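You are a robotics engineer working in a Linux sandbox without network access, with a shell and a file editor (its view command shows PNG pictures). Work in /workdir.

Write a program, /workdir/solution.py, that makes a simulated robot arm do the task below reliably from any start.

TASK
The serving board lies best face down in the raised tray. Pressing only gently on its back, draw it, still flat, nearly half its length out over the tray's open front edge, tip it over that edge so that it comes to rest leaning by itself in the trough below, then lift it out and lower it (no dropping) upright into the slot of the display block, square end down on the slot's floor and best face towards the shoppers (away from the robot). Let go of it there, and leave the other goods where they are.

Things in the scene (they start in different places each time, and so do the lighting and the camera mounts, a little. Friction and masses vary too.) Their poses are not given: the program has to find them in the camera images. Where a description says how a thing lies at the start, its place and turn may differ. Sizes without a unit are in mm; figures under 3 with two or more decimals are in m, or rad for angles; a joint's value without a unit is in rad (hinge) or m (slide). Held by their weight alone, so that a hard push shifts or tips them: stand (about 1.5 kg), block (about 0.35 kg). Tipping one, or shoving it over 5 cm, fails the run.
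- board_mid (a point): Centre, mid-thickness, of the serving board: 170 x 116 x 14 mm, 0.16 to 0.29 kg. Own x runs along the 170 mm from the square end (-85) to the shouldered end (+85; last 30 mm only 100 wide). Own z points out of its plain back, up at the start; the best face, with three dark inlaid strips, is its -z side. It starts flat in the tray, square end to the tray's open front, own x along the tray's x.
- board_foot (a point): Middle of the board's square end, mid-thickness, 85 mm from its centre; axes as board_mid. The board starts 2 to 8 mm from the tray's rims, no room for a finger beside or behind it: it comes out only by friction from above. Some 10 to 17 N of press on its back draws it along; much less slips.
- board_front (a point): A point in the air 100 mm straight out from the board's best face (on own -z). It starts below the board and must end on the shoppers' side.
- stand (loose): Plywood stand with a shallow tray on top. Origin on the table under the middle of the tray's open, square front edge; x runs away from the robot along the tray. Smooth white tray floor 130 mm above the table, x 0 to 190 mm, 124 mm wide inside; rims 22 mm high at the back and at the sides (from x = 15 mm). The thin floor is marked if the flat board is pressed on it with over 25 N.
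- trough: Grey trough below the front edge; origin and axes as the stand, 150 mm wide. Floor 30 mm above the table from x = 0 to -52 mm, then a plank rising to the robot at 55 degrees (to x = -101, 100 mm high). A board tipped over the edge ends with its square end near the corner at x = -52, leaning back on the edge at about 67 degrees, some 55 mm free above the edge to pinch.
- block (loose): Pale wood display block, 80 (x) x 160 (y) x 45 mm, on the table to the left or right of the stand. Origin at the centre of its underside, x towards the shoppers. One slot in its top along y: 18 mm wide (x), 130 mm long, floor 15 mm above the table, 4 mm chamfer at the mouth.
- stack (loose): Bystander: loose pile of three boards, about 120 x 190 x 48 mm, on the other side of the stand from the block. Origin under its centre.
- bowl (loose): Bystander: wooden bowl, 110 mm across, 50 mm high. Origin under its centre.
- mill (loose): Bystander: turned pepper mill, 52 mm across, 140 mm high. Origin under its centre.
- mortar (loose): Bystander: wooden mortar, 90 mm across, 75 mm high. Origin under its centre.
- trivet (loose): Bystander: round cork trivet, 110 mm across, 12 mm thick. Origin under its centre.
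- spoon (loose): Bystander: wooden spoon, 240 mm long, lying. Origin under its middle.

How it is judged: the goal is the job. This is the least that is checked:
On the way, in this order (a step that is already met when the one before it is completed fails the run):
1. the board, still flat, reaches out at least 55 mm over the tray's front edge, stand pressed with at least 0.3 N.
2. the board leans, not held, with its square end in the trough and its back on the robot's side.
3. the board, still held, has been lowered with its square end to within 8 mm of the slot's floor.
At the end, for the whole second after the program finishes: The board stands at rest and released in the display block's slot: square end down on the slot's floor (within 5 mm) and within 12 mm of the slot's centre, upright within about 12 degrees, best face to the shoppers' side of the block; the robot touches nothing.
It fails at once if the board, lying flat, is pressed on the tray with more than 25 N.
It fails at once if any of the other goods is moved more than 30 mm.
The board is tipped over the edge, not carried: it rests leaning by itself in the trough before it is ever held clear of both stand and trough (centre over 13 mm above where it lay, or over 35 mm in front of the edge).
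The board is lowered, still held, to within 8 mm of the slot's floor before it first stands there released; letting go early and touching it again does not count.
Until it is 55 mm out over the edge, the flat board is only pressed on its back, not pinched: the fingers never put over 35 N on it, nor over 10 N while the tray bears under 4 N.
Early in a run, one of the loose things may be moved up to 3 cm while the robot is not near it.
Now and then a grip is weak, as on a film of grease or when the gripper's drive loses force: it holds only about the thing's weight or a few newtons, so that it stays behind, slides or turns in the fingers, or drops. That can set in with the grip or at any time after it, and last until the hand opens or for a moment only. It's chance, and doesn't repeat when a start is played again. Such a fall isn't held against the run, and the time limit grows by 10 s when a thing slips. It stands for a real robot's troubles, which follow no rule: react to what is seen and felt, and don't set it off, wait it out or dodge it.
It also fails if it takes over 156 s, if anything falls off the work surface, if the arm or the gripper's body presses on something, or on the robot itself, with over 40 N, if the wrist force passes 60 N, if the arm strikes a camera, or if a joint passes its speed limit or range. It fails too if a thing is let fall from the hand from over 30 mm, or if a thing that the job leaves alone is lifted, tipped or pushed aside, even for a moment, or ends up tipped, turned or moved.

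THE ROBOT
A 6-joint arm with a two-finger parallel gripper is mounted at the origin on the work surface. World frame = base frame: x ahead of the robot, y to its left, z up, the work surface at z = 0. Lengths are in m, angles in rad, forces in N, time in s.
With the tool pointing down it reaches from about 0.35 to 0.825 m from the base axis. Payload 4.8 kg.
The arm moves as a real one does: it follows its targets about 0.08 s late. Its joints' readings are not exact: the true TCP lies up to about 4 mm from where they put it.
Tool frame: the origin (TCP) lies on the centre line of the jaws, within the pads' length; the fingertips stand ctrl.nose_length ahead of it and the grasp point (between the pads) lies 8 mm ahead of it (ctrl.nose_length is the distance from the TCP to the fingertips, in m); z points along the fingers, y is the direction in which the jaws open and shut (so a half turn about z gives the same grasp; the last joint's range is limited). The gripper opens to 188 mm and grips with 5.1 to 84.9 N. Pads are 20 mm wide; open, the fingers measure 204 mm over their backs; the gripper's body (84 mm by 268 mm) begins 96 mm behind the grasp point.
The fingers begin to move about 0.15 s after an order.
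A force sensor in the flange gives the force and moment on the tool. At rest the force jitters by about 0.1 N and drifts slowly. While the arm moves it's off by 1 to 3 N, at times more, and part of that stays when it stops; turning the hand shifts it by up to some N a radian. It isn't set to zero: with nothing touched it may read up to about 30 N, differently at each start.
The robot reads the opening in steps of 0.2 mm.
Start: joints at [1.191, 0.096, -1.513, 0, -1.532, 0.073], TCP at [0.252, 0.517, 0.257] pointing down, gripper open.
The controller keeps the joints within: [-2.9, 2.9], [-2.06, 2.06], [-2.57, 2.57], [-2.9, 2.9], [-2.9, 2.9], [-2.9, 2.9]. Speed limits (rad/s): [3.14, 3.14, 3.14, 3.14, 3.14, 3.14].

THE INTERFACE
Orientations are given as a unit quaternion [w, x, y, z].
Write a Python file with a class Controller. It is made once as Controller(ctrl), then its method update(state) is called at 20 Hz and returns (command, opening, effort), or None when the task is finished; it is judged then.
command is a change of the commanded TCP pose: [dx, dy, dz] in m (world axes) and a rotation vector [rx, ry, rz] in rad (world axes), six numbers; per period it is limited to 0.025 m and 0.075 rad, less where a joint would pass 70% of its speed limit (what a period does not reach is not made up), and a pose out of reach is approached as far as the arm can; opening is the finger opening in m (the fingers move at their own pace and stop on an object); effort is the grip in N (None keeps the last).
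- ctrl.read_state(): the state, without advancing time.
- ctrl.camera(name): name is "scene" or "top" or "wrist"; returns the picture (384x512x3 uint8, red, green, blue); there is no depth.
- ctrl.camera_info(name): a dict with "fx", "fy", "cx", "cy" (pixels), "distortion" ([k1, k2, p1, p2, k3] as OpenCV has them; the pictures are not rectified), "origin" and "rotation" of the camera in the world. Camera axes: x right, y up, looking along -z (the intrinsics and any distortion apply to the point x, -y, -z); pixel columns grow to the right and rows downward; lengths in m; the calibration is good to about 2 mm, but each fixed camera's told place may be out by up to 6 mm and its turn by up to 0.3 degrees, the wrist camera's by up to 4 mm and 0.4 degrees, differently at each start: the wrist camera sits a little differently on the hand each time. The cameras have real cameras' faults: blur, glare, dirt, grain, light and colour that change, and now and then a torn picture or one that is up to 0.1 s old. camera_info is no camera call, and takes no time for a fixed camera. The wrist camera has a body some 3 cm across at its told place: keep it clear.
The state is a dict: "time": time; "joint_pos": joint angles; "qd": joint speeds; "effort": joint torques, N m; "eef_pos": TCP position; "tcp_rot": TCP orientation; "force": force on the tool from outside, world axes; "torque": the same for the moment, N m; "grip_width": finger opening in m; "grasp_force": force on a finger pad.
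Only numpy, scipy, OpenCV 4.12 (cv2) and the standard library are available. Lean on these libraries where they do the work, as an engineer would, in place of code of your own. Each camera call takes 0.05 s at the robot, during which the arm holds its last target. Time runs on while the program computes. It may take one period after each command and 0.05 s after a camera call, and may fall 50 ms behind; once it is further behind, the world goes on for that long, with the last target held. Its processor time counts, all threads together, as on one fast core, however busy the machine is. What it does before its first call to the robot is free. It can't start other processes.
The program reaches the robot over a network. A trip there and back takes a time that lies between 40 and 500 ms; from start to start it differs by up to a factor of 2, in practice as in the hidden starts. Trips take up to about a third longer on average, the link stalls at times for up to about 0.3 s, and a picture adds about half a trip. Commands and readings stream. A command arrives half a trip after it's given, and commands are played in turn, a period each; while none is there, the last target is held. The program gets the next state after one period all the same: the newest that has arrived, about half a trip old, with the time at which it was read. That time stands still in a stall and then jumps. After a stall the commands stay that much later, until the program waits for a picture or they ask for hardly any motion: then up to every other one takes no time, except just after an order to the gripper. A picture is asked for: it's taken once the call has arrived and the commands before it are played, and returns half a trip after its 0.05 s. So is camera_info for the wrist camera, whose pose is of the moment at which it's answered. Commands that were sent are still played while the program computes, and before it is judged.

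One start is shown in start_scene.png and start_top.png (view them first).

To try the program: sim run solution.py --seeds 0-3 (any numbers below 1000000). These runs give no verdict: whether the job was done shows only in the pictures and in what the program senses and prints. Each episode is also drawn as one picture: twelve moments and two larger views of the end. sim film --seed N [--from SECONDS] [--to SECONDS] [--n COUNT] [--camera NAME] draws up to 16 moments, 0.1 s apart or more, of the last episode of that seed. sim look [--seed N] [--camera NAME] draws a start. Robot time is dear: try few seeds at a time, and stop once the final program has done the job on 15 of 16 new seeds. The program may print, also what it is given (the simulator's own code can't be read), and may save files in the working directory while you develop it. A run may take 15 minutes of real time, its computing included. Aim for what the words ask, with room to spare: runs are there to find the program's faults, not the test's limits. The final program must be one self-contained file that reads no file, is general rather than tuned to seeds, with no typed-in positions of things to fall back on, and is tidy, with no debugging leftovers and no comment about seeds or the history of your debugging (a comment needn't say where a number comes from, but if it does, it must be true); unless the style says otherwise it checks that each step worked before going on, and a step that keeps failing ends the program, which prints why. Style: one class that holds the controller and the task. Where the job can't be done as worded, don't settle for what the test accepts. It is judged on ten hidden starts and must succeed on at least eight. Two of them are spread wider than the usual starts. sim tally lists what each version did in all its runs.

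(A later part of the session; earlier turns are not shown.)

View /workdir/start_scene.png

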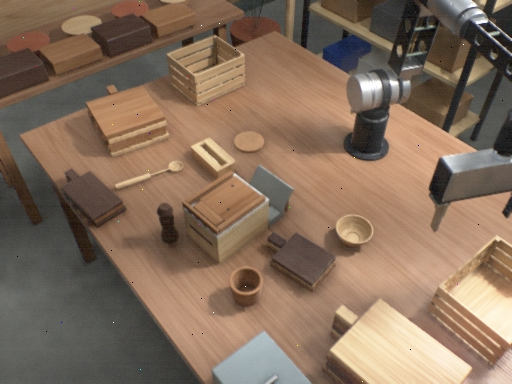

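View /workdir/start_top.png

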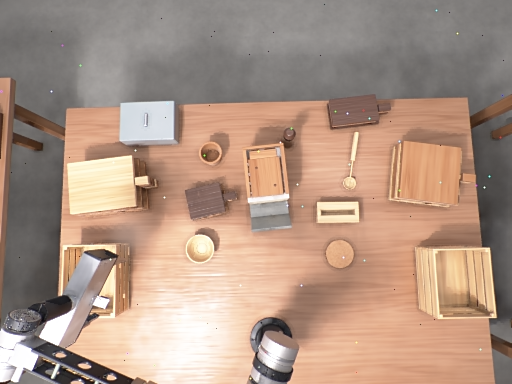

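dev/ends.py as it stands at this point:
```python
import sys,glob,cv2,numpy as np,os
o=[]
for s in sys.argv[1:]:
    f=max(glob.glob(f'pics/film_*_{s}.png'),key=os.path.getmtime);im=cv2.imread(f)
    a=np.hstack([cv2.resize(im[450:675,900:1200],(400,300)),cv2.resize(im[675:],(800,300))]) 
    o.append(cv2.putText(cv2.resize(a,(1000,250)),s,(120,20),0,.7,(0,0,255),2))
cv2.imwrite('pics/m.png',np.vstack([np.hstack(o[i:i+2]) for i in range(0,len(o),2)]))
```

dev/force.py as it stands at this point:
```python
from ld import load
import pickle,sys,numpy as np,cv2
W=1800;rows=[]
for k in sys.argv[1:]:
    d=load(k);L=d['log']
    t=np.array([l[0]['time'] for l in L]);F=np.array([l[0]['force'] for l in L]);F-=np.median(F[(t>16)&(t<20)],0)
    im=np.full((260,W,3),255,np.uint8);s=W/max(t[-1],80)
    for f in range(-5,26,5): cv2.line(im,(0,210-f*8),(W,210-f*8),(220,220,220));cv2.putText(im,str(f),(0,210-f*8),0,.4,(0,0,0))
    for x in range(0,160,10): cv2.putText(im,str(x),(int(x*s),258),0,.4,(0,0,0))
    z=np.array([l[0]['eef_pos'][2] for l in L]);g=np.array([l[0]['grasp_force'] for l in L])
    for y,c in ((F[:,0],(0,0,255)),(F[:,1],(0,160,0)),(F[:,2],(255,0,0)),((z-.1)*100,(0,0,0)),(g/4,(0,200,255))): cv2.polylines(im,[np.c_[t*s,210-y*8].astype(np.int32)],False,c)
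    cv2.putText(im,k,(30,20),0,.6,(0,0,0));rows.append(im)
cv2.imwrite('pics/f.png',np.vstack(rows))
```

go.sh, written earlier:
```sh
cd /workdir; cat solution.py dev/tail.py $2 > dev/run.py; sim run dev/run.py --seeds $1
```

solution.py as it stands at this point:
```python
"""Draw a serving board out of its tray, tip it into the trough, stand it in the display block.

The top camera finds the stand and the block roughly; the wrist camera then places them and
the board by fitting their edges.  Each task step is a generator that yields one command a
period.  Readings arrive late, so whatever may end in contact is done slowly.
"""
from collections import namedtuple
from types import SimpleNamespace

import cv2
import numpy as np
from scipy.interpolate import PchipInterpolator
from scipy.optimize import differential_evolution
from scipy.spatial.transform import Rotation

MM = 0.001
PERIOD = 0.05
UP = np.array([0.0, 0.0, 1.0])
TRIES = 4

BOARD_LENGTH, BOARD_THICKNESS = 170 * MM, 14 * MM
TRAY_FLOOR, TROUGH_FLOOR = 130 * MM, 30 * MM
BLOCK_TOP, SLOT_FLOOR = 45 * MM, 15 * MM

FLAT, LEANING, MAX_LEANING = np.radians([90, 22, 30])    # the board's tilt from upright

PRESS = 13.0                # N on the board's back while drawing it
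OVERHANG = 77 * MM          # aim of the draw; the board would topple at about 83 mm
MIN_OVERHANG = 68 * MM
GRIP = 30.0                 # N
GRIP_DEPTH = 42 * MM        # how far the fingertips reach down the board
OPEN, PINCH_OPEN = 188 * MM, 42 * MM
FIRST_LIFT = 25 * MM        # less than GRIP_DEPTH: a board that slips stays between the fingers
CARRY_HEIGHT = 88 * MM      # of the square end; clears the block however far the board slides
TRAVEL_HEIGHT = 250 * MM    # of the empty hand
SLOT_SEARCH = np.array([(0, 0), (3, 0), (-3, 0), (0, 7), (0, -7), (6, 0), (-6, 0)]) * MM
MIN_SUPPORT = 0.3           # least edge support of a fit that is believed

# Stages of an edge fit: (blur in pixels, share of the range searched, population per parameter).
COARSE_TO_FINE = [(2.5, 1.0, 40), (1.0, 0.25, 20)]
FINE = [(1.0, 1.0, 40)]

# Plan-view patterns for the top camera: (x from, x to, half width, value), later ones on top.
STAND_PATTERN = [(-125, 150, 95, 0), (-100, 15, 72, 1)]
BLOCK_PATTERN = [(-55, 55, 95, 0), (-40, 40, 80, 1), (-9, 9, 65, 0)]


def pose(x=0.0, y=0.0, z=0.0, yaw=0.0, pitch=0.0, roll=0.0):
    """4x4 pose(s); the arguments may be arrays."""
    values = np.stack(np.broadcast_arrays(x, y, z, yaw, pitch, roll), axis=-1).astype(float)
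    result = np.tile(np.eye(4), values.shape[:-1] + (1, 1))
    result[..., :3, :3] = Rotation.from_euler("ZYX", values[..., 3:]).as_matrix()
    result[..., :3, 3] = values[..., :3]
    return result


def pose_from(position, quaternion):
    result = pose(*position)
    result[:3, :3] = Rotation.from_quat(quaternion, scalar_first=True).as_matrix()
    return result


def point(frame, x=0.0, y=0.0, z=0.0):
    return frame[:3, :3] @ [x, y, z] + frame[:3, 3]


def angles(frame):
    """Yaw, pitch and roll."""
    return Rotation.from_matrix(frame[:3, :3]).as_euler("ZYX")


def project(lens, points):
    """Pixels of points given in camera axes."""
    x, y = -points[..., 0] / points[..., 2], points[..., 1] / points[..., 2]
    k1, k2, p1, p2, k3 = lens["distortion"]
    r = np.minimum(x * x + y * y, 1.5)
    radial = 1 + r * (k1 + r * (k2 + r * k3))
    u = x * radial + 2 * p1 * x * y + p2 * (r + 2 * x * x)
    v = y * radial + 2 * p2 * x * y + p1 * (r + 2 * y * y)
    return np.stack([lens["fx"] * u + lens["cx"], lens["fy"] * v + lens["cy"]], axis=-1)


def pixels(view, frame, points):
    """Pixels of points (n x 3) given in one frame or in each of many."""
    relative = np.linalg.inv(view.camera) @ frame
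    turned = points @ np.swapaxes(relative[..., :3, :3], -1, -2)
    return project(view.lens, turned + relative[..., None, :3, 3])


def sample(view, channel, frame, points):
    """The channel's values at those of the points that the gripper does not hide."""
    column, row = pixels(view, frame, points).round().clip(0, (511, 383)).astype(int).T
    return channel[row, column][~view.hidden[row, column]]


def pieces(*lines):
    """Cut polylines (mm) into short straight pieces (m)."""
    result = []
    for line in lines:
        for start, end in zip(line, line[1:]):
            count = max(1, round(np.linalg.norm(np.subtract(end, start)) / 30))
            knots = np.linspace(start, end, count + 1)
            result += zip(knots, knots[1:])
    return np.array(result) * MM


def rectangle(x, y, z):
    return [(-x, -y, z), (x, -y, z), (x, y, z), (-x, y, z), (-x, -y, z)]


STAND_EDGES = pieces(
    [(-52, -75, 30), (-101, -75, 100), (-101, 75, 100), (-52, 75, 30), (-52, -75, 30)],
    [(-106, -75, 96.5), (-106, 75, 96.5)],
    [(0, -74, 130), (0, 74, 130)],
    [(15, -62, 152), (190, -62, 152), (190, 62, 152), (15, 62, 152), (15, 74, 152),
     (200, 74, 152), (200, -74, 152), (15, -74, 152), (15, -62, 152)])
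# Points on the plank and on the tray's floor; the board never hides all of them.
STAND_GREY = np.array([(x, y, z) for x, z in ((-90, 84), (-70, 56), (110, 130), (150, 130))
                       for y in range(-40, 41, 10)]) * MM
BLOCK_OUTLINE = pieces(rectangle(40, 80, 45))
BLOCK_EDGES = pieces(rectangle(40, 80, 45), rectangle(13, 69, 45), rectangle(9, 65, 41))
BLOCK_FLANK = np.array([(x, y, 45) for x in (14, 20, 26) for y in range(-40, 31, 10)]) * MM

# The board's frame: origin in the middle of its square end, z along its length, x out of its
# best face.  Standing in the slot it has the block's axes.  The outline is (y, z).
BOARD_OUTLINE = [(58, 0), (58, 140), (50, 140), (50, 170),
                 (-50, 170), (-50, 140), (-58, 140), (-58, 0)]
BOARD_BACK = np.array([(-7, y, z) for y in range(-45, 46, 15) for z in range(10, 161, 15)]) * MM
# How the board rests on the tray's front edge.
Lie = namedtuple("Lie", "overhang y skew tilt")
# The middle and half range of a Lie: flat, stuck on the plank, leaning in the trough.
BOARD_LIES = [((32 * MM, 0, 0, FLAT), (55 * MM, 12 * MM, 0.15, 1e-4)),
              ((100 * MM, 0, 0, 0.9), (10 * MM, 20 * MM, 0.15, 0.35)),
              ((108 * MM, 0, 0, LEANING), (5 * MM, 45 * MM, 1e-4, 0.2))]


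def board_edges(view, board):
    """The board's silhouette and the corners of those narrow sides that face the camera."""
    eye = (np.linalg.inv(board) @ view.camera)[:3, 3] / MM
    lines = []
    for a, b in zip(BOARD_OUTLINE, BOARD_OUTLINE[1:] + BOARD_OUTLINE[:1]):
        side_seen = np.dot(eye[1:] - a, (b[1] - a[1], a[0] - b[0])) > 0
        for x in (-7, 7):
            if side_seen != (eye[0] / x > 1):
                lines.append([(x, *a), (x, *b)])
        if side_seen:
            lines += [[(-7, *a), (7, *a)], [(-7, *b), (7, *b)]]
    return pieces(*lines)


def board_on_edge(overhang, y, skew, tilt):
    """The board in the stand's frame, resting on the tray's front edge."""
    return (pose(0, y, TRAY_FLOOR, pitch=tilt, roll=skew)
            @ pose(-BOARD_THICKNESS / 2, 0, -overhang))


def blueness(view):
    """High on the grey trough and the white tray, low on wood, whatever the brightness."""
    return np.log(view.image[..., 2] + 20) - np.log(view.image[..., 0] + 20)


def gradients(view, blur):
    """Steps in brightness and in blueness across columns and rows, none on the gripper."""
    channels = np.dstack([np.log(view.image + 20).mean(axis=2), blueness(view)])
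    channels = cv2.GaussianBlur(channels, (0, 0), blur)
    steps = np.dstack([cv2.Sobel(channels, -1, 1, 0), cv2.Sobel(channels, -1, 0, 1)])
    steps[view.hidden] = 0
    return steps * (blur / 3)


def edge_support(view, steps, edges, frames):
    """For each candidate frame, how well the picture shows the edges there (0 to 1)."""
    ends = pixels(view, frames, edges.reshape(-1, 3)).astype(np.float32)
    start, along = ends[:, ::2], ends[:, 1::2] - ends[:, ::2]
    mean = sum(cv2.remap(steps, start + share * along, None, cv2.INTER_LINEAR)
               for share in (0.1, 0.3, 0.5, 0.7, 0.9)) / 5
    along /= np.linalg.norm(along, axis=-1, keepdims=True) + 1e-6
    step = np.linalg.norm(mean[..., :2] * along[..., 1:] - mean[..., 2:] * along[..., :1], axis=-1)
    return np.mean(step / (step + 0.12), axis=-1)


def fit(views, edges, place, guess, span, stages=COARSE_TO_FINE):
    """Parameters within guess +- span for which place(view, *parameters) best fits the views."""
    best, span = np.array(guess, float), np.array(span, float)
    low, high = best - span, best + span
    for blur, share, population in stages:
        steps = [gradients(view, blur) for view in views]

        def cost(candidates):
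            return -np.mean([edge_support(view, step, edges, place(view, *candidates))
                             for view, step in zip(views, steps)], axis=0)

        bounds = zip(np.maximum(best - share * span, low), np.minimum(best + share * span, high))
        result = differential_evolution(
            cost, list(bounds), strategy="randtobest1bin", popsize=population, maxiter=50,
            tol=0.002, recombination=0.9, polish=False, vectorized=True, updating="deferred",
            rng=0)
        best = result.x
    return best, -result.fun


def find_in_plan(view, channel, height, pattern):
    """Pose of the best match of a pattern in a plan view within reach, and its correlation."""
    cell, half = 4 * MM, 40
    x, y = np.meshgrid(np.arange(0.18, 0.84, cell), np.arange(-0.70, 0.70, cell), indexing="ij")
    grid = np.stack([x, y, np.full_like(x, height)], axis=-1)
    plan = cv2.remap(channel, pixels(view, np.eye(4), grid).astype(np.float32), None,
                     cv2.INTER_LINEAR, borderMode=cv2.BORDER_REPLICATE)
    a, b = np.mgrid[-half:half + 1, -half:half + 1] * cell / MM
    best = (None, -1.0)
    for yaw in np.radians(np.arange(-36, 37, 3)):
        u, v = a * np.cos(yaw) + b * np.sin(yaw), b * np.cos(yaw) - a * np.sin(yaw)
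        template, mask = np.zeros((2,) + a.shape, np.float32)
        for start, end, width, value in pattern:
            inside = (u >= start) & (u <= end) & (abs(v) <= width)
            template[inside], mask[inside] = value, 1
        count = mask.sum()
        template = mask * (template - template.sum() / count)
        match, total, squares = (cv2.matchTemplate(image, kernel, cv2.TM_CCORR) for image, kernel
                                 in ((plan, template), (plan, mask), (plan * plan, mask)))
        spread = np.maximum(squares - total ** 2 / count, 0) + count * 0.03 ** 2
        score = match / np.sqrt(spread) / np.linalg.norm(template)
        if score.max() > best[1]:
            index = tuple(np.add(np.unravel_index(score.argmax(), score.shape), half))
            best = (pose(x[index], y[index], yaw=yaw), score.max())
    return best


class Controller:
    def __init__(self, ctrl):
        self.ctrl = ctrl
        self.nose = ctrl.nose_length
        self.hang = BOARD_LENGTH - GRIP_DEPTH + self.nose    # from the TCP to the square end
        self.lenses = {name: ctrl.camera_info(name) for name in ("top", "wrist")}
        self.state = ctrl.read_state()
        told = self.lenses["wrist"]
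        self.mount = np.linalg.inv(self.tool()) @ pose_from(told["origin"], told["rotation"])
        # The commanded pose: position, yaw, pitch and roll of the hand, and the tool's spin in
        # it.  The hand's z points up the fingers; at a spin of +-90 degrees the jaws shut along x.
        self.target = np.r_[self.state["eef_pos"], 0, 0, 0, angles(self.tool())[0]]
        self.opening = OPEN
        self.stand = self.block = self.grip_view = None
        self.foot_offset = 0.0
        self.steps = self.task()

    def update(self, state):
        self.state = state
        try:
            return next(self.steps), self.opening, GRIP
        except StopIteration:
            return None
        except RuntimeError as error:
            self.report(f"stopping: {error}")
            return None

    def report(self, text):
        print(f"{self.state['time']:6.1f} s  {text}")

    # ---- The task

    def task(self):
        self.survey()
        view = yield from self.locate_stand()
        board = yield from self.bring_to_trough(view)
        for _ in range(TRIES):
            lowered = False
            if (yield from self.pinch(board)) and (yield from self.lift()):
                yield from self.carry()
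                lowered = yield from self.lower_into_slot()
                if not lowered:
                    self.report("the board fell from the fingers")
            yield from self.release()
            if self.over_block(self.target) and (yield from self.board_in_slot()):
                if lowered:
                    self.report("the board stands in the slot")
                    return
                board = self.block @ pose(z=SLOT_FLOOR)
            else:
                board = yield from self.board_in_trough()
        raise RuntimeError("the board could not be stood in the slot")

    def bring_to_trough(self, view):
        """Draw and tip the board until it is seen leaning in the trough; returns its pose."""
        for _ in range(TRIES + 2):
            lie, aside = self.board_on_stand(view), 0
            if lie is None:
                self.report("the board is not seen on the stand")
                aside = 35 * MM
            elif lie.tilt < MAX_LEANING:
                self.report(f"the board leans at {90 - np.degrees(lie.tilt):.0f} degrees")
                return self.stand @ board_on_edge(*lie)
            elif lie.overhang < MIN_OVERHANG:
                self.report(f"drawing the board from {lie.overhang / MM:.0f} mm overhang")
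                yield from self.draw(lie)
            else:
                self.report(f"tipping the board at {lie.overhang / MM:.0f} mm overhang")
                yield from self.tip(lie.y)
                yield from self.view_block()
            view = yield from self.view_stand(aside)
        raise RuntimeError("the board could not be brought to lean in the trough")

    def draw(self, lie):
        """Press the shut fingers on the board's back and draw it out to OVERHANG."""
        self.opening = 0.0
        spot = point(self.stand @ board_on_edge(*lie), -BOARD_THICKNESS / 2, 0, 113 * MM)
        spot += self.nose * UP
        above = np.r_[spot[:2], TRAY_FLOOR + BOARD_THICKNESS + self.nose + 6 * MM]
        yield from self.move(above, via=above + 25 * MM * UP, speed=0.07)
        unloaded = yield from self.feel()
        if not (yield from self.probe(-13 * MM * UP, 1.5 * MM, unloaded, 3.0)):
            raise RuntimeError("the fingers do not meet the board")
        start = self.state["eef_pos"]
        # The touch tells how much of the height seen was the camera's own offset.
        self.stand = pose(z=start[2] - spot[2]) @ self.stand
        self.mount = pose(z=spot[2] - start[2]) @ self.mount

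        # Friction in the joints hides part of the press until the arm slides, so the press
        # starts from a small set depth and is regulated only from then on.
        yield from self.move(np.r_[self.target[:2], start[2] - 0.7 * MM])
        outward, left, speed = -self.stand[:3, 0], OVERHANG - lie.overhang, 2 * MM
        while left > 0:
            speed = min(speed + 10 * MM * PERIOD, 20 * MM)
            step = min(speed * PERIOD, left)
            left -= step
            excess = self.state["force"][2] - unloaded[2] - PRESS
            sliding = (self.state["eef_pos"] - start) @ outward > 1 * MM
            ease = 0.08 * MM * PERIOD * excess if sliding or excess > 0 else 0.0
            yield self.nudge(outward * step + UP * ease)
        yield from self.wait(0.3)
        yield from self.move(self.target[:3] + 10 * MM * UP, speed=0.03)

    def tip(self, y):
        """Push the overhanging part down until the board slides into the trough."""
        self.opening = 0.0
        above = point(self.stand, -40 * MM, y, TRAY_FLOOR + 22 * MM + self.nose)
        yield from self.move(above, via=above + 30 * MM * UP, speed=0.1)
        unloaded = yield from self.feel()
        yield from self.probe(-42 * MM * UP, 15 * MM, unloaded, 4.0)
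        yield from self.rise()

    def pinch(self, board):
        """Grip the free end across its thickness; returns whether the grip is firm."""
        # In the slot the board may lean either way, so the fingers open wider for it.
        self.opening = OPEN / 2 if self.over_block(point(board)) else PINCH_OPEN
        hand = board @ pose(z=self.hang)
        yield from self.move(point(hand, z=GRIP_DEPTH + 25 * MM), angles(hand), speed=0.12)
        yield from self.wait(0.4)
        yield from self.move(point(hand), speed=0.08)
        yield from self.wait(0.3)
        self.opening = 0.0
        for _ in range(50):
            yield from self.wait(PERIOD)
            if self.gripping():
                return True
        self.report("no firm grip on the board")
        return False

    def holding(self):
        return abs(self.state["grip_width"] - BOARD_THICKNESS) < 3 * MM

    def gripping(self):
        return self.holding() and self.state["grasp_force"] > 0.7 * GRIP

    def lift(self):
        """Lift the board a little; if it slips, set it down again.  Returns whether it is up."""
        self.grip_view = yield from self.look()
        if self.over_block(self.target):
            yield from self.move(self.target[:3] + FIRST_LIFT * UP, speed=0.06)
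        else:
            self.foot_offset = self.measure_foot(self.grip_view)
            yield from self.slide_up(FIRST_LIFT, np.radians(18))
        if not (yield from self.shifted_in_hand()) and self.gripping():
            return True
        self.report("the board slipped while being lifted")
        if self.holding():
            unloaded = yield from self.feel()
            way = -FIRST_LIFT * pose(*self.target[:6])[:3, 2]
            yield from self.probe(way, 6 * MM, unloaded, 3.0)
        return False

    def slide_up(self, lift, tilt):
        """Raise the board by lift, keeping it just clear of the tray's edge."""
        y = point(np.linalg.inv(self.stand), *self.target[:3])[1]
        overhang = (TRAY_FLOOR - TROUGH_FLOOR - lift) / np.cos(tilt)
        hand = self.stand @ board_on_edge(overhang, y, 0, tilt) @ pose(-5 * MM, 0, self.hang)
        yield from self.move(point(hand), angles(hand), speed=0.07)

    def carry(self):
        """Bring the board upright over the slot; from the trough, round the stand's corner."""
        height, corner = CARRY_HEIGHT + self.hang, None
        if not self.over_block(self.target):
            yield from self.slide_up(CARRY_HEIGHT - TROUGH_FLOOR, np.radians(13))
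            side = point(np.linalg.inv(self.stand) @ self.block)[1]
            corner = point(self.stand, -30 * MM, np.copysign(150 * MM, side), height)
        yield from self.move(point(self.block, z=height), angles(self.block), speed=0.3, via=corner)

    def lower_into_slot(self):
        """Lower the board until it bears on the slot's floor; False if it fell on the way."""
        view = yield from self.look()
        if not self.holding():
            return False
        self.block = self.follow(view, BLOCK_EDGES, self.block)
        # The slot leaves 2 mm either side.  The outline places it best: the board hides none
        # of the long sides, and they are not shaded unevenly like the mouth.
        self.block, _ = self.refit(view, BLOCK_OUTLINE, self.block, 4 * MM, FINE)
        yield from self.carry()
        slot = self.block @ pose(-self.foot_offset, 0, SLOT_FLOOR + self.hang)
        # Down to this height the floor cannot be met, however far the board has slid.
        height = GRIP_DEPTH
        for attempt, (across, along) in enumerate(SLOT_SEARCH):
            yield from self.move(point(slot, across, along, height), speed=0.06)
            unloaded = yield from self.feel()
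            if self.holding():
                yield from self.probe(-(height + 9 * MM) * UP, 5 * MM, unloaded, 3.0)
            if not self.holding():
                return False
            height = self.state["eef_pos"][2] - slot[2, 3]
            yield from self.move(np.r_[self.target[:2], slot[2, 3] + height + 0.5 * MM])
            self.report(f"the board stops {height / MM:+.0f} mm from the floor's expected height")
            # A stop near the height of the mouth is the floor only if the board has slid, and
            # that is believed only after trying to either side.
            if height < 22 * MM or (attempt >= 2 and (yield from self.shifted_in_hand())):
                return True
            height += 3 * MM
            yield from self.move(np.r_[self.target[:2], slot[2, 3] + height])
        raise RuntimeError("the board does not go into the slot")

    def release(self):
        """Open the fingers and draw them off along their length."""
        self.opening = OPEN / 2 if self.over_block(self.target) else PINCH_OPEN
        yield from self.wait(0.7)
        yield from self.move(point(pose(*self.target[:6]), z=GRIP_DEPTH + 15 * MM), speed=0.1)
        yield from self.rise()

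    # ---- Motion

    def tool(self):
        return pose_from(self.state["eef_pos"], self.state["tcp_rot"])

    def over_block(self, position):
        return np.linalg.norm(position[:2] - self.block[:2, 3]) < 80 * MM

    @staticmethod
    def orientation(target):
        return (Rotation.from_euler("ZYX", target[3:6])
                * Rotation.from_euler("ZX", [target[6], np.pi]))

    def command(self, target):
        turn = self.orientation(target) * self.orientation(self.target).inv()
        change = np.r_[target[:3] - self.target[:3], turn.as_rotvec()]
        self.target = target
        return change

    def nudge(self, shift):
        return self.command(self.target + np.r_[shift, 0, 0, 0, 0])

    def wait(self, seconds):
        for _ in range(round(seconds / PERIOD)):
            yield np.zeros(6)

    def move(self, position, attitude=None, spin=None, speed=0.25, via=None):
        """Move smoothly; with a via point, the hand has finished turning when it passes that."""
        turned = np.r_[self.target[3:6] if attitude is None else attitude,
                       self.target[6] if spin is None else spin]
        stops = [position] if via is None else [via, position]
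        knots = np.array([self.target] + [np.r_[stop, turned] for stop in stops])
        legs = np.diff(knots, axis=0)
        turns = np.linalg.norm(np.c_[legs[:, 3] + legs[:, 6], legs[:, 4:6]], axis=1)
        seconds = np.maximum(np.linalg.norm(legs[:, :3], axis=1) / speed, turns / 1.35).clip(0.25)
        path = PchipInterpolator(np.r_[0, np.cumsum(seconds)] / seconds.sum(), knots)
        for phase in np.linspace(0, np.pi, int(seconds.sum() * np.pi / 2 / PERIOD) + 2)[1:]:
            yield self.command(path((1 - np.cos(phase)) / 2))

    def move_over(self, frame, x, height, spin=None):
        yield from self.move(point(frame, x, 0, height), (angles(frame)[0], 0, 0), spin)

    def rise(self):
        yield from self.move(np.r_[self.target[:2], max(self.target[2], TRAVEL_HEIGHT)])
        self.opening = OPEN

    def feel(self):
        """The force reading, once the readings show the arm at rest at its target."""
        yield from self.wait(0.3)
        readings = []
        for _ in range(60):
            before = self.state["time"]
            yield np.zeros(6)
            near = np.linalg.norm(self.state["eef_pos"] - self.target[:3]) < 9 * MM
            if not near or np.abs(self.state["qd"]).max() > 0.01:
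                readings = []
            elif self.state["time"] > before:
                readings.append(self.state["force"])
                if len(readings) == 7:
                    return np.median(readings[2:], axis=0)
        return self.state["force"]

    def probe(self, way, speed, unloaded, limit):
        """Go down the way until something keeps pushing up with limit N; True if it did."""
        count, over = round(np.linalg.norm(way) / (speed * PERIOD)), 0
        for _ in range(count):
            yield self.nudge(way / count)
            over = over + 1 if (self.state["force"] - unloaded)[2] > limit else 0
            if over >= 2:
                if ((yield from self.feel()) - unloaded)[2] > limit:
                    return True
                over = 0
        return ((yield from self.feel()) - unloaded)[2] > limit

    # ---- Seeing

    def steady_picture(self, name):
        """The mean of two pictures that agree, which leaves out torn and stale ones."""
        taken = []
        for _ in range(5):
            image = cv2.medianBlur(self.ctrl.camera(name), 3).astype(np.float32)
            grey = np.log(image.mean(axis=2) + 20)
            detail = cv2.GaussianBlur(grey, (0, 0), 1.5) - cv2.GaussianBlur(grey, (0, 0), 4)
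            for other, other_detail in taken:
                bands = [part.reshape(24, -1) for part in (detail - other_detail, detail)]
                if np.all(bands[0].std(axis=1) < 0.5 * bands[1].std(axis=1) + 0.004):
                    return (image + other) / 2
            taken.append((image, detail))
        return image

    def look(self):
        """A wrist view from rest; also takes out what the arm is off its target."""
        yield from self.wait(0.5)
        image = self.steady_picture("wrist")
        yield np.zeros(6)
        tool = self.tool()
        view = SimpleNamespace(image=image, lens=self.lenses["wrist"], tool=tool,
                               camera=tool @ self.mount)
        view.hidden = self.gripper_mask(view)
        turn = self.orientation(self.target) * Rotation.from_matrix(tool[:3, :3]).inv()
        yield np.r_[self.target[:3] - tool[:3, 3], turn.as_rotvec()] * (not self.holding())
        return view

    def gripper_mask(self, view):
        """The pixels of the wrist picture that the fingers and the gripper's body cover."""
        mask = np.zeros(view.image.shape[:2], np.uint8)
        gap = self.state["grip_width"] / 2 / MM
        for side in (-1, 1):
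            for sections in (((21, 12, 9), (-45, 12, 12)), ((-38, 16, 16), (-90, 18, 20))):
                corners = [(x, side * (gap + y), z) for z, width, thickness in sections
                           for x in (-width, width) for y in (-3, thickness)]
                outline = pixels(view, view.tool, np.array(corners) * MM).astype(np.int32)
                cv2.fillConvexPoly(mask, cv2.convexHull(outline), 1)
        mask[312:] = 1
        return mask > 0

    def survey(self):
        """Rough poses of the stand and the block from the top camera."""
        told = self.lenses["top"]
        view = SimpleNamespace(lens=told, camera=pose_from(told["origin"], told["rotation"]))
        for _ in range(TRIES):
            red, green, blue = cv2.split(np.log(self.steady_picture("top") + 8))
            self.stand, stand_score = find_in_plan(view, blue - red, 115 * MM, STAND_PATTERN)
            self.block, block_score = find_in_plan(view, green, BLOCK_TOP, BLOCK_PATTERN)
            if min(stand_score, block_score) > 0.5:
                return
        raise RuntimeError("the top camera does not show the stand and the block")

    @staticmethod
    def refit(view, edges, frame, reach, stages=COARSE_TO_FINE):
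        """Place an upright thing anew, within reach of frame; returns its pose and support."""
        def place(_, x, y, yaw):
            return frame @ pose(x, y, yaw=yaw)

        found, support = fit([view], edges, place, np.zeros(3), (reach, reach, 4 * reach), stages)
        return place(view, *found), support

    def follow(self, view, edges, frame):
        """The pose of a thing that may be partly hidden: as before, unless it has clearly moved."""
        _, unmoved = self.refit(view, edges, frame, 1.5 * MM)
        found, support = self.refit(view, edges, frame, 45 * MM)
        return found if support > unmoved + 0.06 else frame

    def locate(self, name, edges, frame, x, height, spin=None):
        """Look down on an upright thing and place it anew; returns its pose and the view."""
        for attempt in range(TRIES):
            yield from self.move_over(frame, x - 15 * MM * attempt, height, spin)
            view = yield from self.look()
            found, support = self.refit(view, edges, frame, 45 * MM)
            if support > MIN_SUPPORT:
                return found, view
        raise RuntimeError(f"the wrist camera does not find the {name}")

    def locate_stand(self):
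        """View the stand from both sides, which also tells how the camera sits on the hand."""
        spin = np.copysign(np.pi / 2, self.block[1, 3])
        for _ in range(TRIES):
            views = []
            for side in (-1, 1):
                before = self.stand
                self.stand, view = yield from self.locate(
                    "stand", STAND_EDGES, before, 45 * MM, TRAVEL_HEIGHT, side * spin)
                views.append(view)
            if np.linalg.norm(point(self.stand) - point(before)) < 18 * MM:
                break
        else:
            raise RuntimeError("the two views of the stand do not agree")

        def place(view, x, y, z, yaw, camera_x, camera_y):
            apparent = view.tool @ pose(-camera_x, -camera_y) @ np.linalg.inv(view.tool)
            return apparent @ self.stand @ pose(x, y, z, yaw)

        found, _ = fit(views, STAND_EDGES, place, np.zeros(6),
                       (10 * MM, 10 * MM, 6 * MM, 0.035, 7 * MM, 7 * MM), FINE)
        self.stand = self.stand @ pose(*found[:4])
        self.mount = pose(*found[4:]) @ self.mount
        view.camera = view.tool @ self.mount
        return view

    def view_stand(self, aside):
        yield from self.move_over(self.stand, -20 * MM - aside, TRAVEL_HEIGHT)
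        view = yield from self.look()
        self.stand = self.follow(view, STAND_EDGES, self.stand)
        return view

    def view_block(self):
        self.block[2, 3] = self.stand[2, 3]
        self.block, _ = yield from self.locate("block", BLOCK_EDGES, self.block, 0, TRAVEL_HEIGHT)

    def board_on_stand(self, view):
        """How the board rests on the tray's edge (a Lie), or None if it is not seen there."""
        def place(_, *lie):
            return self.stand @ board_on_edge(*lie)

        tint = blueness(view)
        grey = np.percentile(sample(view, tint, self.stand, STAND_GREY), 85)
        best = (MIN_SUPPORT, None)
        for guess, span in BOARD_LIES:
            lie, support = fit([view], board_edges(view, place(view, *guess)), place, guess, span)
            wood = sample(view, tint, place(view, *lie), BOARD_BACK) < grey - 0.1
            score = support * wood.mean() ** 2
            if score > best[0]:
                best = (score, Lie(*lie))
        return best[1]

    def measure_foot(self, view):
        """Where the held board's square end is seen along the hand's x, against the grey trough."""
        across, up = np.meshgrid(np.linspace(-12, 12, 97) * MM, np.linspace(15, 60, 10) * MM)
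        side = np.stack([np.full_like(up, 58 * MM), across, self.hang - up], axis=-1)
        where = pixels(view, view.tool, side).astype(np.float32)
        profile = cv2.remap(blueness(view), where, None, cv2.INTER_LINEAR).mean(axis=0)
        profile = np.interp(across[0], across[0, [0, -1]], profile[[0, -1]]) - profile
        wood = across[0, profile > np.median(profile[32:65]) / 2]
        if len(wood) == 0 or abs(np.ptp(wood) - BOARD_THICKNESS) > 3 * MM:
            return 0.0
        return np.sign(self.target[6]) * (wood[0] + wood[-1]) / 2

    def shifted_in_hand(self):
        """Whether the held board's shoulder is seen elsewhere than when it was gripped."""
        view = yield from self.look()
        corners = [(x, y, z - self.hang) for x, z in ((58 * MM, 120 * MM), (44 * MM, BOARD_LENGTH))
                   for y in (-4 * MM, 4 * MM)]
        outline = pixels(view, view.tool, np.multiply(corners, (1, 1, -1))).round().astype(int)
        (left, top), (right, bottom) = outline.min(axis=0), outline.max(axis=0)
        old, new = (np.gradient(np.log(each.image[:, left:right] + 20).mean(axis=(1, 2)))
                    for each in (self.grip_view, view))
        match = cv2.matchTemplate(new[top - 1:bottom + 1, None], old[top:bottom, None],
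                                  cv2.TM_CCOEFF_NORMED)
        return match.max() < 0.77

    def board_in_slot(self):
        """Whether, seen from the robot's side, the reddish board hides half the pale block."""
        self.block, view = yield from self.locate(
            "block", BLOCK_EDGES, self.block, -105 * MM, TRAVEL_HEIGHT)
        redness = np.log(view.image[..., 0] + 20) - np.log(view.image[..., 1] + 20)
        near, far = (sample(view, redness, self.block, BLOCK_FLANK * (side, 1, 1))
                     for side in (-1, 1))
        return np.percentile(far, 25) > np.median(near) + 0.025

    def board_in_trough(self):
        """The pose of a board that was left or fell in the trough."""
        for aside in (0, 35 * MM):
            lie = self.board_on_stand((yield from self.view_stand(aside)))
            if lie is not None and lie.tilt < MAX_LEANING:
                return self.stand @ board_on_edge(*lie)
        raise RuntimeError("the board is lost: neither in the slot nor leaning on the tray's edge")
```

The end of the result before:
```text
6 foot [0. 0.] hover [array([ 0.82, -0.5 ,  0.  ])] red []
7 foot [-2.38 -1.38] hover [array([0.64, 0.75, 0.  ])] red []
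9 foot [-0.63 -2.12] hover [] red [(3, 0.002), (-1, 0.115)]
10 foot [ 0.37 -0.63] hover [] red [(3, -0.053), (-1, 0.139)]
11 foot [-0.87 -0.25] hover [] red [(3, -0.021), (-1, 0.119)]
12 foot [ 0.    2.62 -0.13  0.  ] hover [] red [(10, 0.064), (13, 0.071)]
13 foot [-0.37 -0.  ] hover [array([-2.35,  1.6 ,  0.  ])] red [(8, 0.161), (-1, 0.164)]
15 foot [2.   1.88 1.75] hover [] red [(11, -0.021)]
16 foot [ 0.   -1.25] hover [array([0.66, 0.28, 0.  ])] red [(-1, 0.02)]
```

```bash
cd /workdir; python3 - <<'E'
s=open('solution.py').read()
def rep(a,b):
    global s
    assert a in s,a
    s=s.replace(a,b)
rep("            self.foot_offset = self.measure_foot(self.grip_view)\n","")
rep("        if not (yield from self.shifted_in_hand()) and self.gripping():\n","        view = yield from self.look()\n        if self.gripping() and not self.shifted_in_hand(view):\n            if not self.over_block(self.target):\n                self.foot_offset = self.measure_foot(view)\n")
rep("(attempt >= 2 and (yield from self.shifted_in_hand()))","(attempt >= 2 and self.shifted_in_hand((yield from self.look())))")
rep("def shifted_in_hand(self):","def shifted_in_hand(self, view):")
rep('when it was gripped."""\n        view = yield from self.look()\n','when it was gripped."""\n')
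rep("np.median(near) + 0.025","np.median(near) + 0.04")
open('solution.py','w').write(s)
E
awk 'length>100' solution.py
cat > dev/inj4.py <<'E'
_C2 = Controller
class Controller(_C2):
    def measure_foot(s, v):
        r = super().measure_foot(v); print('      foot', r); return r + .0035   # deliberate miss
E
cat > dev/inj5.py <<'E'
_C2 = Controller
class Controller(_C2):
    def measure_foot(s, v):
        r = super().measure_foot(v); print('      foot', r); return r
E
bash dev/go.sh 203 dev/inj5.py; bash dev/go.sh 106 dev/inj4.py; python3 dev/ends.py 203 106; python3 dev/force.py 17 18
```

View /workdir/pics/m.png

View /workdir/pics/f.png

```text
            if height < 22 * MM or (attempt >= 2 and self.shifted_in_hand((yield from self.look()))):
seed 203: ran (79.53 s, 1.67 s of it while the program computed)
  peaks (forces smoothed over 0.04 s; joint_speed as a share of its limit): {'wrist_N': 17.29, 'joint_speed': 0.43}
  printed:
    /workdir/data/r17.pkl
      13.2 s  drawing the board from -16 mm overhang
          follow [-0.  0.  0.] 0.46 0.49
      32.4 s  tipping the board at 78 mm overhang
          follow [-0.  0.  0.] 0.52 0.52
      47.7 s  the board leans at 69 degrees
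          match [0.5483 0.9868 0.5475]
          foot -0.0015
          follow [0. 0. 0.] 0.52 0.54
      73.1 s  the board stops +4 mm from the floor's expected height
      77.8 s  the board stands in the slot
    pictures 21 looks 9
seed 203 drawn, picture: /workdir/pics/film_23_203.png
1 run
seed 106: ran (80.03 s, 1.71 s of it while the program computed)
  peaks (forces smoothed over 0.04 s; joint_speed as a share of its limit): {'wrist_N': 15.83, 'joint_speed': 0.43}
  printed:
    /workdir/data/r18.pkl
      12.3 s  drawing the board from -16 mm overhang
          follow [ 0. -0.  0.] 0.52 0.52
      30.0 s  tipping the board at 77 mm overhang
          follow [ 0. -0.  0.] 0.50 0.54
      43.9 s  the board leans at 67 degrees
          match [0.4799 0.9879 0.4629]
          foot -0.0014999999999999996
          follow [0. 0. 0.] 0.49 0.49
      63.4 s  the board stops +26 mm from the floor's expected height
      73.3 s  the board stops -4 mm from the floor's expected height
      78.4 s  the board stands in the slot
    pictures 21 looks 9
seed 106 drawn, picture: /workdir/pics/film_24_106.png
1 run
```

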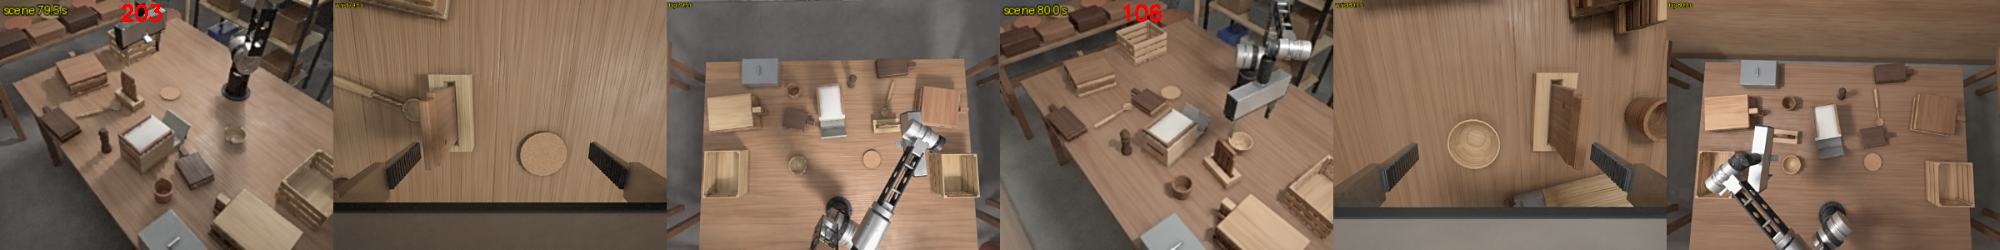

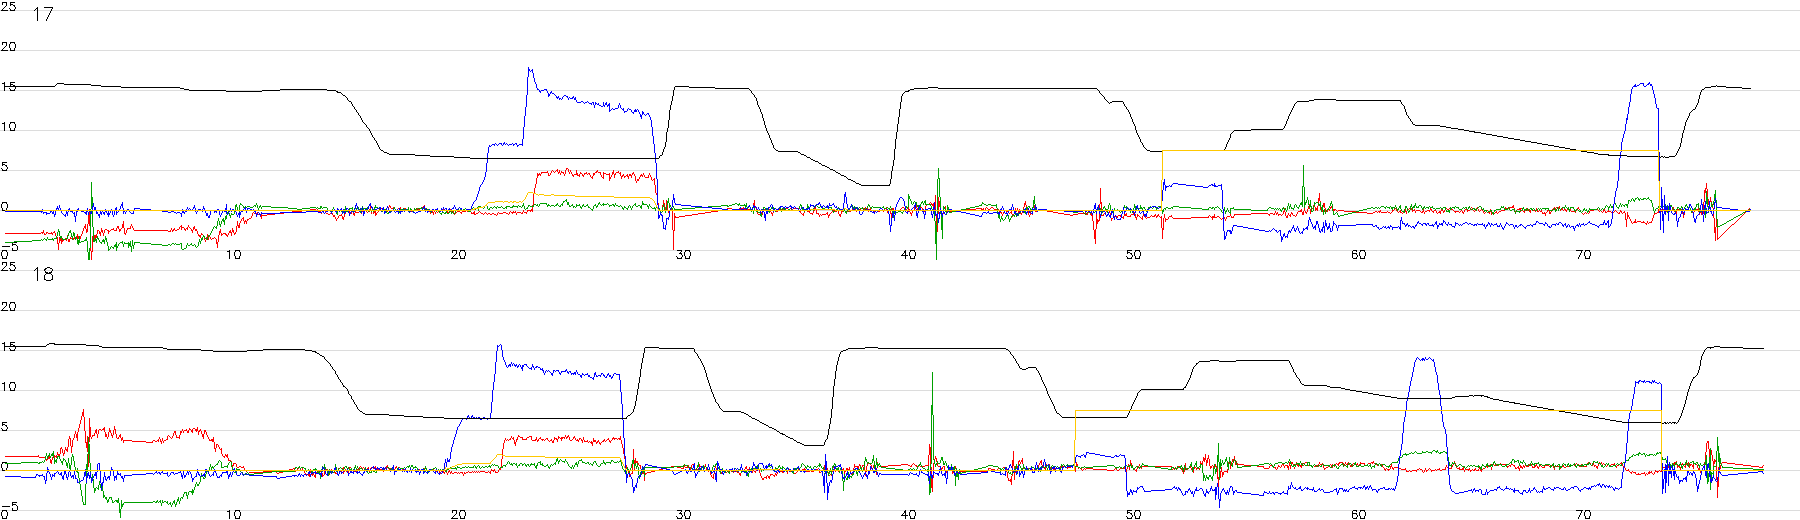

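```bash
cd /workdir; python3 - <<'E'
s=open('solution.py').read()
def rep(a,b):
    global s
    assert a in s,a
    s=s.replace(a,b)
rep('''            if height < 22 * MM or (attempt >= 2 and self.shifted_in_hand((yield from self.look()))):
                return True
''','''            if height < 20 * MM:
                return True
            if attempt >= 2 and self.shifted_in_hand((yield from self.look())):
                return True
''')
rep("def blueness(view):",'''def board_on_floor(y, tilt, lift=0.0):
    """The board leaning on that edge with its square end at lift above the trough's floor."""
    return board_on_edge((TRAY_FLOOR - TROUGH_FLOOR - lift) / np.cos(tilt), y, 0, tilt)


def blueness(view):''')
assert s.count("return self.stand @ board_on_edge(*lie)")==3
rep("degrees\")\n                return self.stand @ board_on_edge(*lie)","degrees\")\n                return self.stand @ board_on_floor(lie.y, lie.tilt)")
rep("MAX_LEANING:\n                return self.stand @ board_on_edge(*lie)","MAX_LEANING:\n                return self.stand @ board_on_floor(lie.y, lie.tilt)")
rep("        overhang = (TRAY_FLOOR - TROUGH_FLOOR - lift) / np.cos(tilt)\n        hand = self.stand @ board_on_edge(overhang, y, 0, tilt)","        hand = self.stand @ board_on_floor(y, tilt, lift)")
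rep("SLOT_SEARCH = np","# Where the board is tried in turn if it meets the slot's lip: (across, along) the slot.\nSLOT_SEARCH = np")
rep("MIN_SUPPORT = 0.3           # least edge support of a fit that is believed\n","")
rep("TRAVEL_HEIGHT = 250 * MM    # of the empty hand\n","TRAVEL_HEIGHT = 250 * MM    # of the empty hand\nMIN_SUPPORT = 0.3           # least edge support of a fit that is believed\n\n")
open('solution.py','w').write(s)
E
awk 'length>100' solution.py; sim run solution.py --seeds 300-303 | grep -v drawn; python3 dev/ends.py 300 301 302 303; sim tally | tail -1
```

View /workdir/pics/m.png

```text
seed 300: ran (100.75 s, 1.98 s of it while the program computed)
  peaks (forces smoothed over 0.04 s; joint_speed as a share of its limit): {'wrist_N': 15.62, 'joint_speed': 0.46}
  printed:
      13.9 s  drawing the board from -17 mm overhang
      31.8 s  tipping the board at 77 mm overhang
      46.9 s  the board leans at 67 degrees
      55.5 s  the board slipped while being lifted
      84.3 s  the board stops +29 mm from the floor's expected height
      88.5 s  the board stops +30 mm from the floor's expected height
      92.5 s  the board stops +30 mm from the floor's expected height
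      99.0 s  the board stands in the slot
seed 301: ran (76.44 s, 1.6 s of it while the program computed)
  peaks (forces smoothed over 0.04 s; joint_speed as a share of its limit): {'wrist_N': 15.7, 'joint_speed': 0.43}
  printed:
      14.0 s  drawing the board from -17 mm overhang
      32.0 s  tipping the board at 76 mm overhang
      46.0 s  the board leans at 68 degrees
      70.4 s  the board stops +1 mm from the floor's expected height
      74.8 s  the board stands in the slot
seed 302: ran (82.61 s, 1.68 s of it while the program computed)
  peaks (forces smoothed over 0.04 s; joint_speed as a share of its limit): {'wrist_N': 15.71, 'joint_speed': 0.44}
  printed:
      14.9 s  drawing the board from -14 mm overhang
      33.1 s  tipping the board at 78 mm overhang
      48.7 s  the board leans at 68 degrees
      75.2 s  the board stops +1 mm from the floor's expected height
      80.8 s  the board stands in the slot
seed 303: ran (77.26 s, 1.68 s of it while the program computed)
  peaks (forces smoothed over 0.04 s; joint_speed as a share of its limit): {'wrist_N': 16.64, 'joint_speed': 0.43}
  printed:
      13.3 s  drawing the board from -15 mm overhang
      31.2 s  tipping the board at 76 mm overhang
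      45.6 s  the board leans at 68 degrees
      71.0 s  the board stops +1 mm from the floor's expected height
      75.6 s  the board stands in the slot
4 run
version 17, solution.py as it stands: 4 runs, on seeds 300-303; peak wrist force 17 N, highest fall 2 mm, largest shift of a thing to be left alone 0 mm
```

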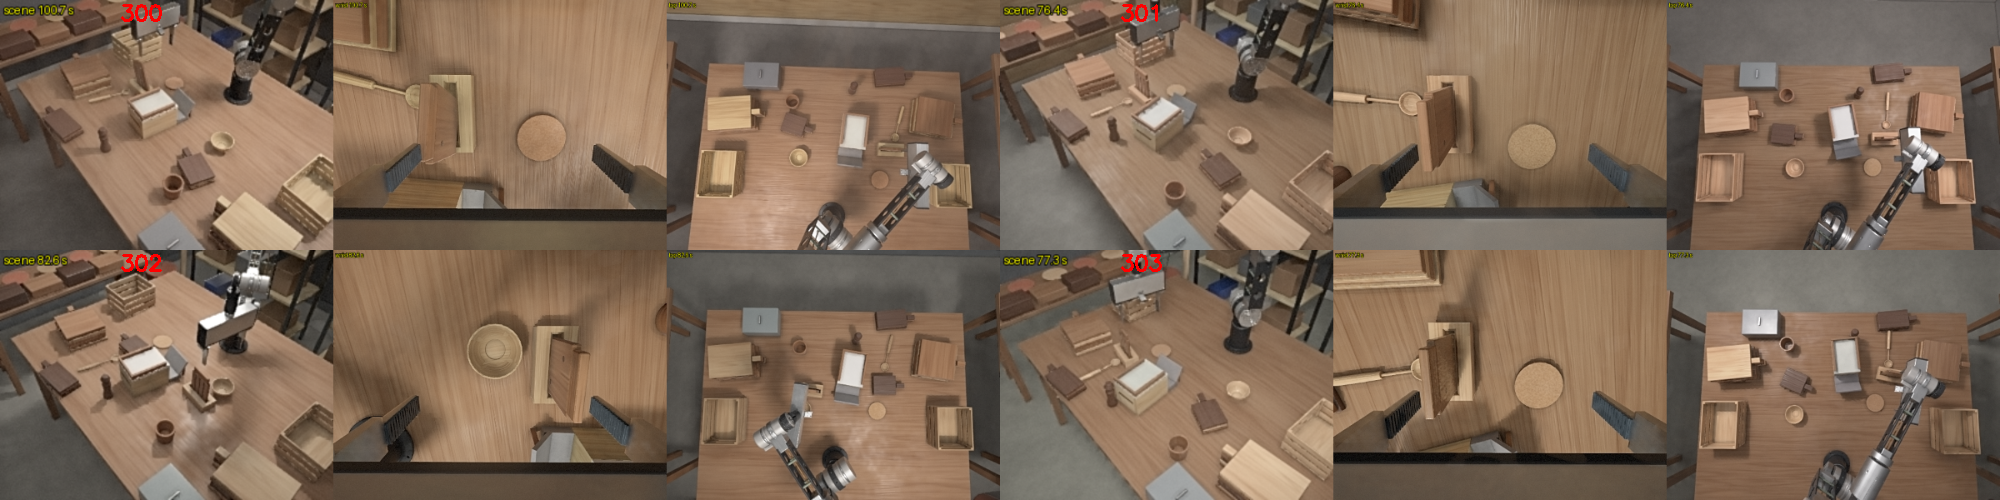

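```bash
cd /workdir; sim film --seed 300 --from 52 --to 97 --n 16 --camera wrist; ls -t pics | head -6
```

View /workdir/pics/part_9_300.png

View /workdir/pics/film_28_300.png

```text
picture: /workdir/pics/part_9_300.png
part_9_300.png
m.png
film_28_303.png
film_28_302.png
film_28_301.png
film_28_300.png
```

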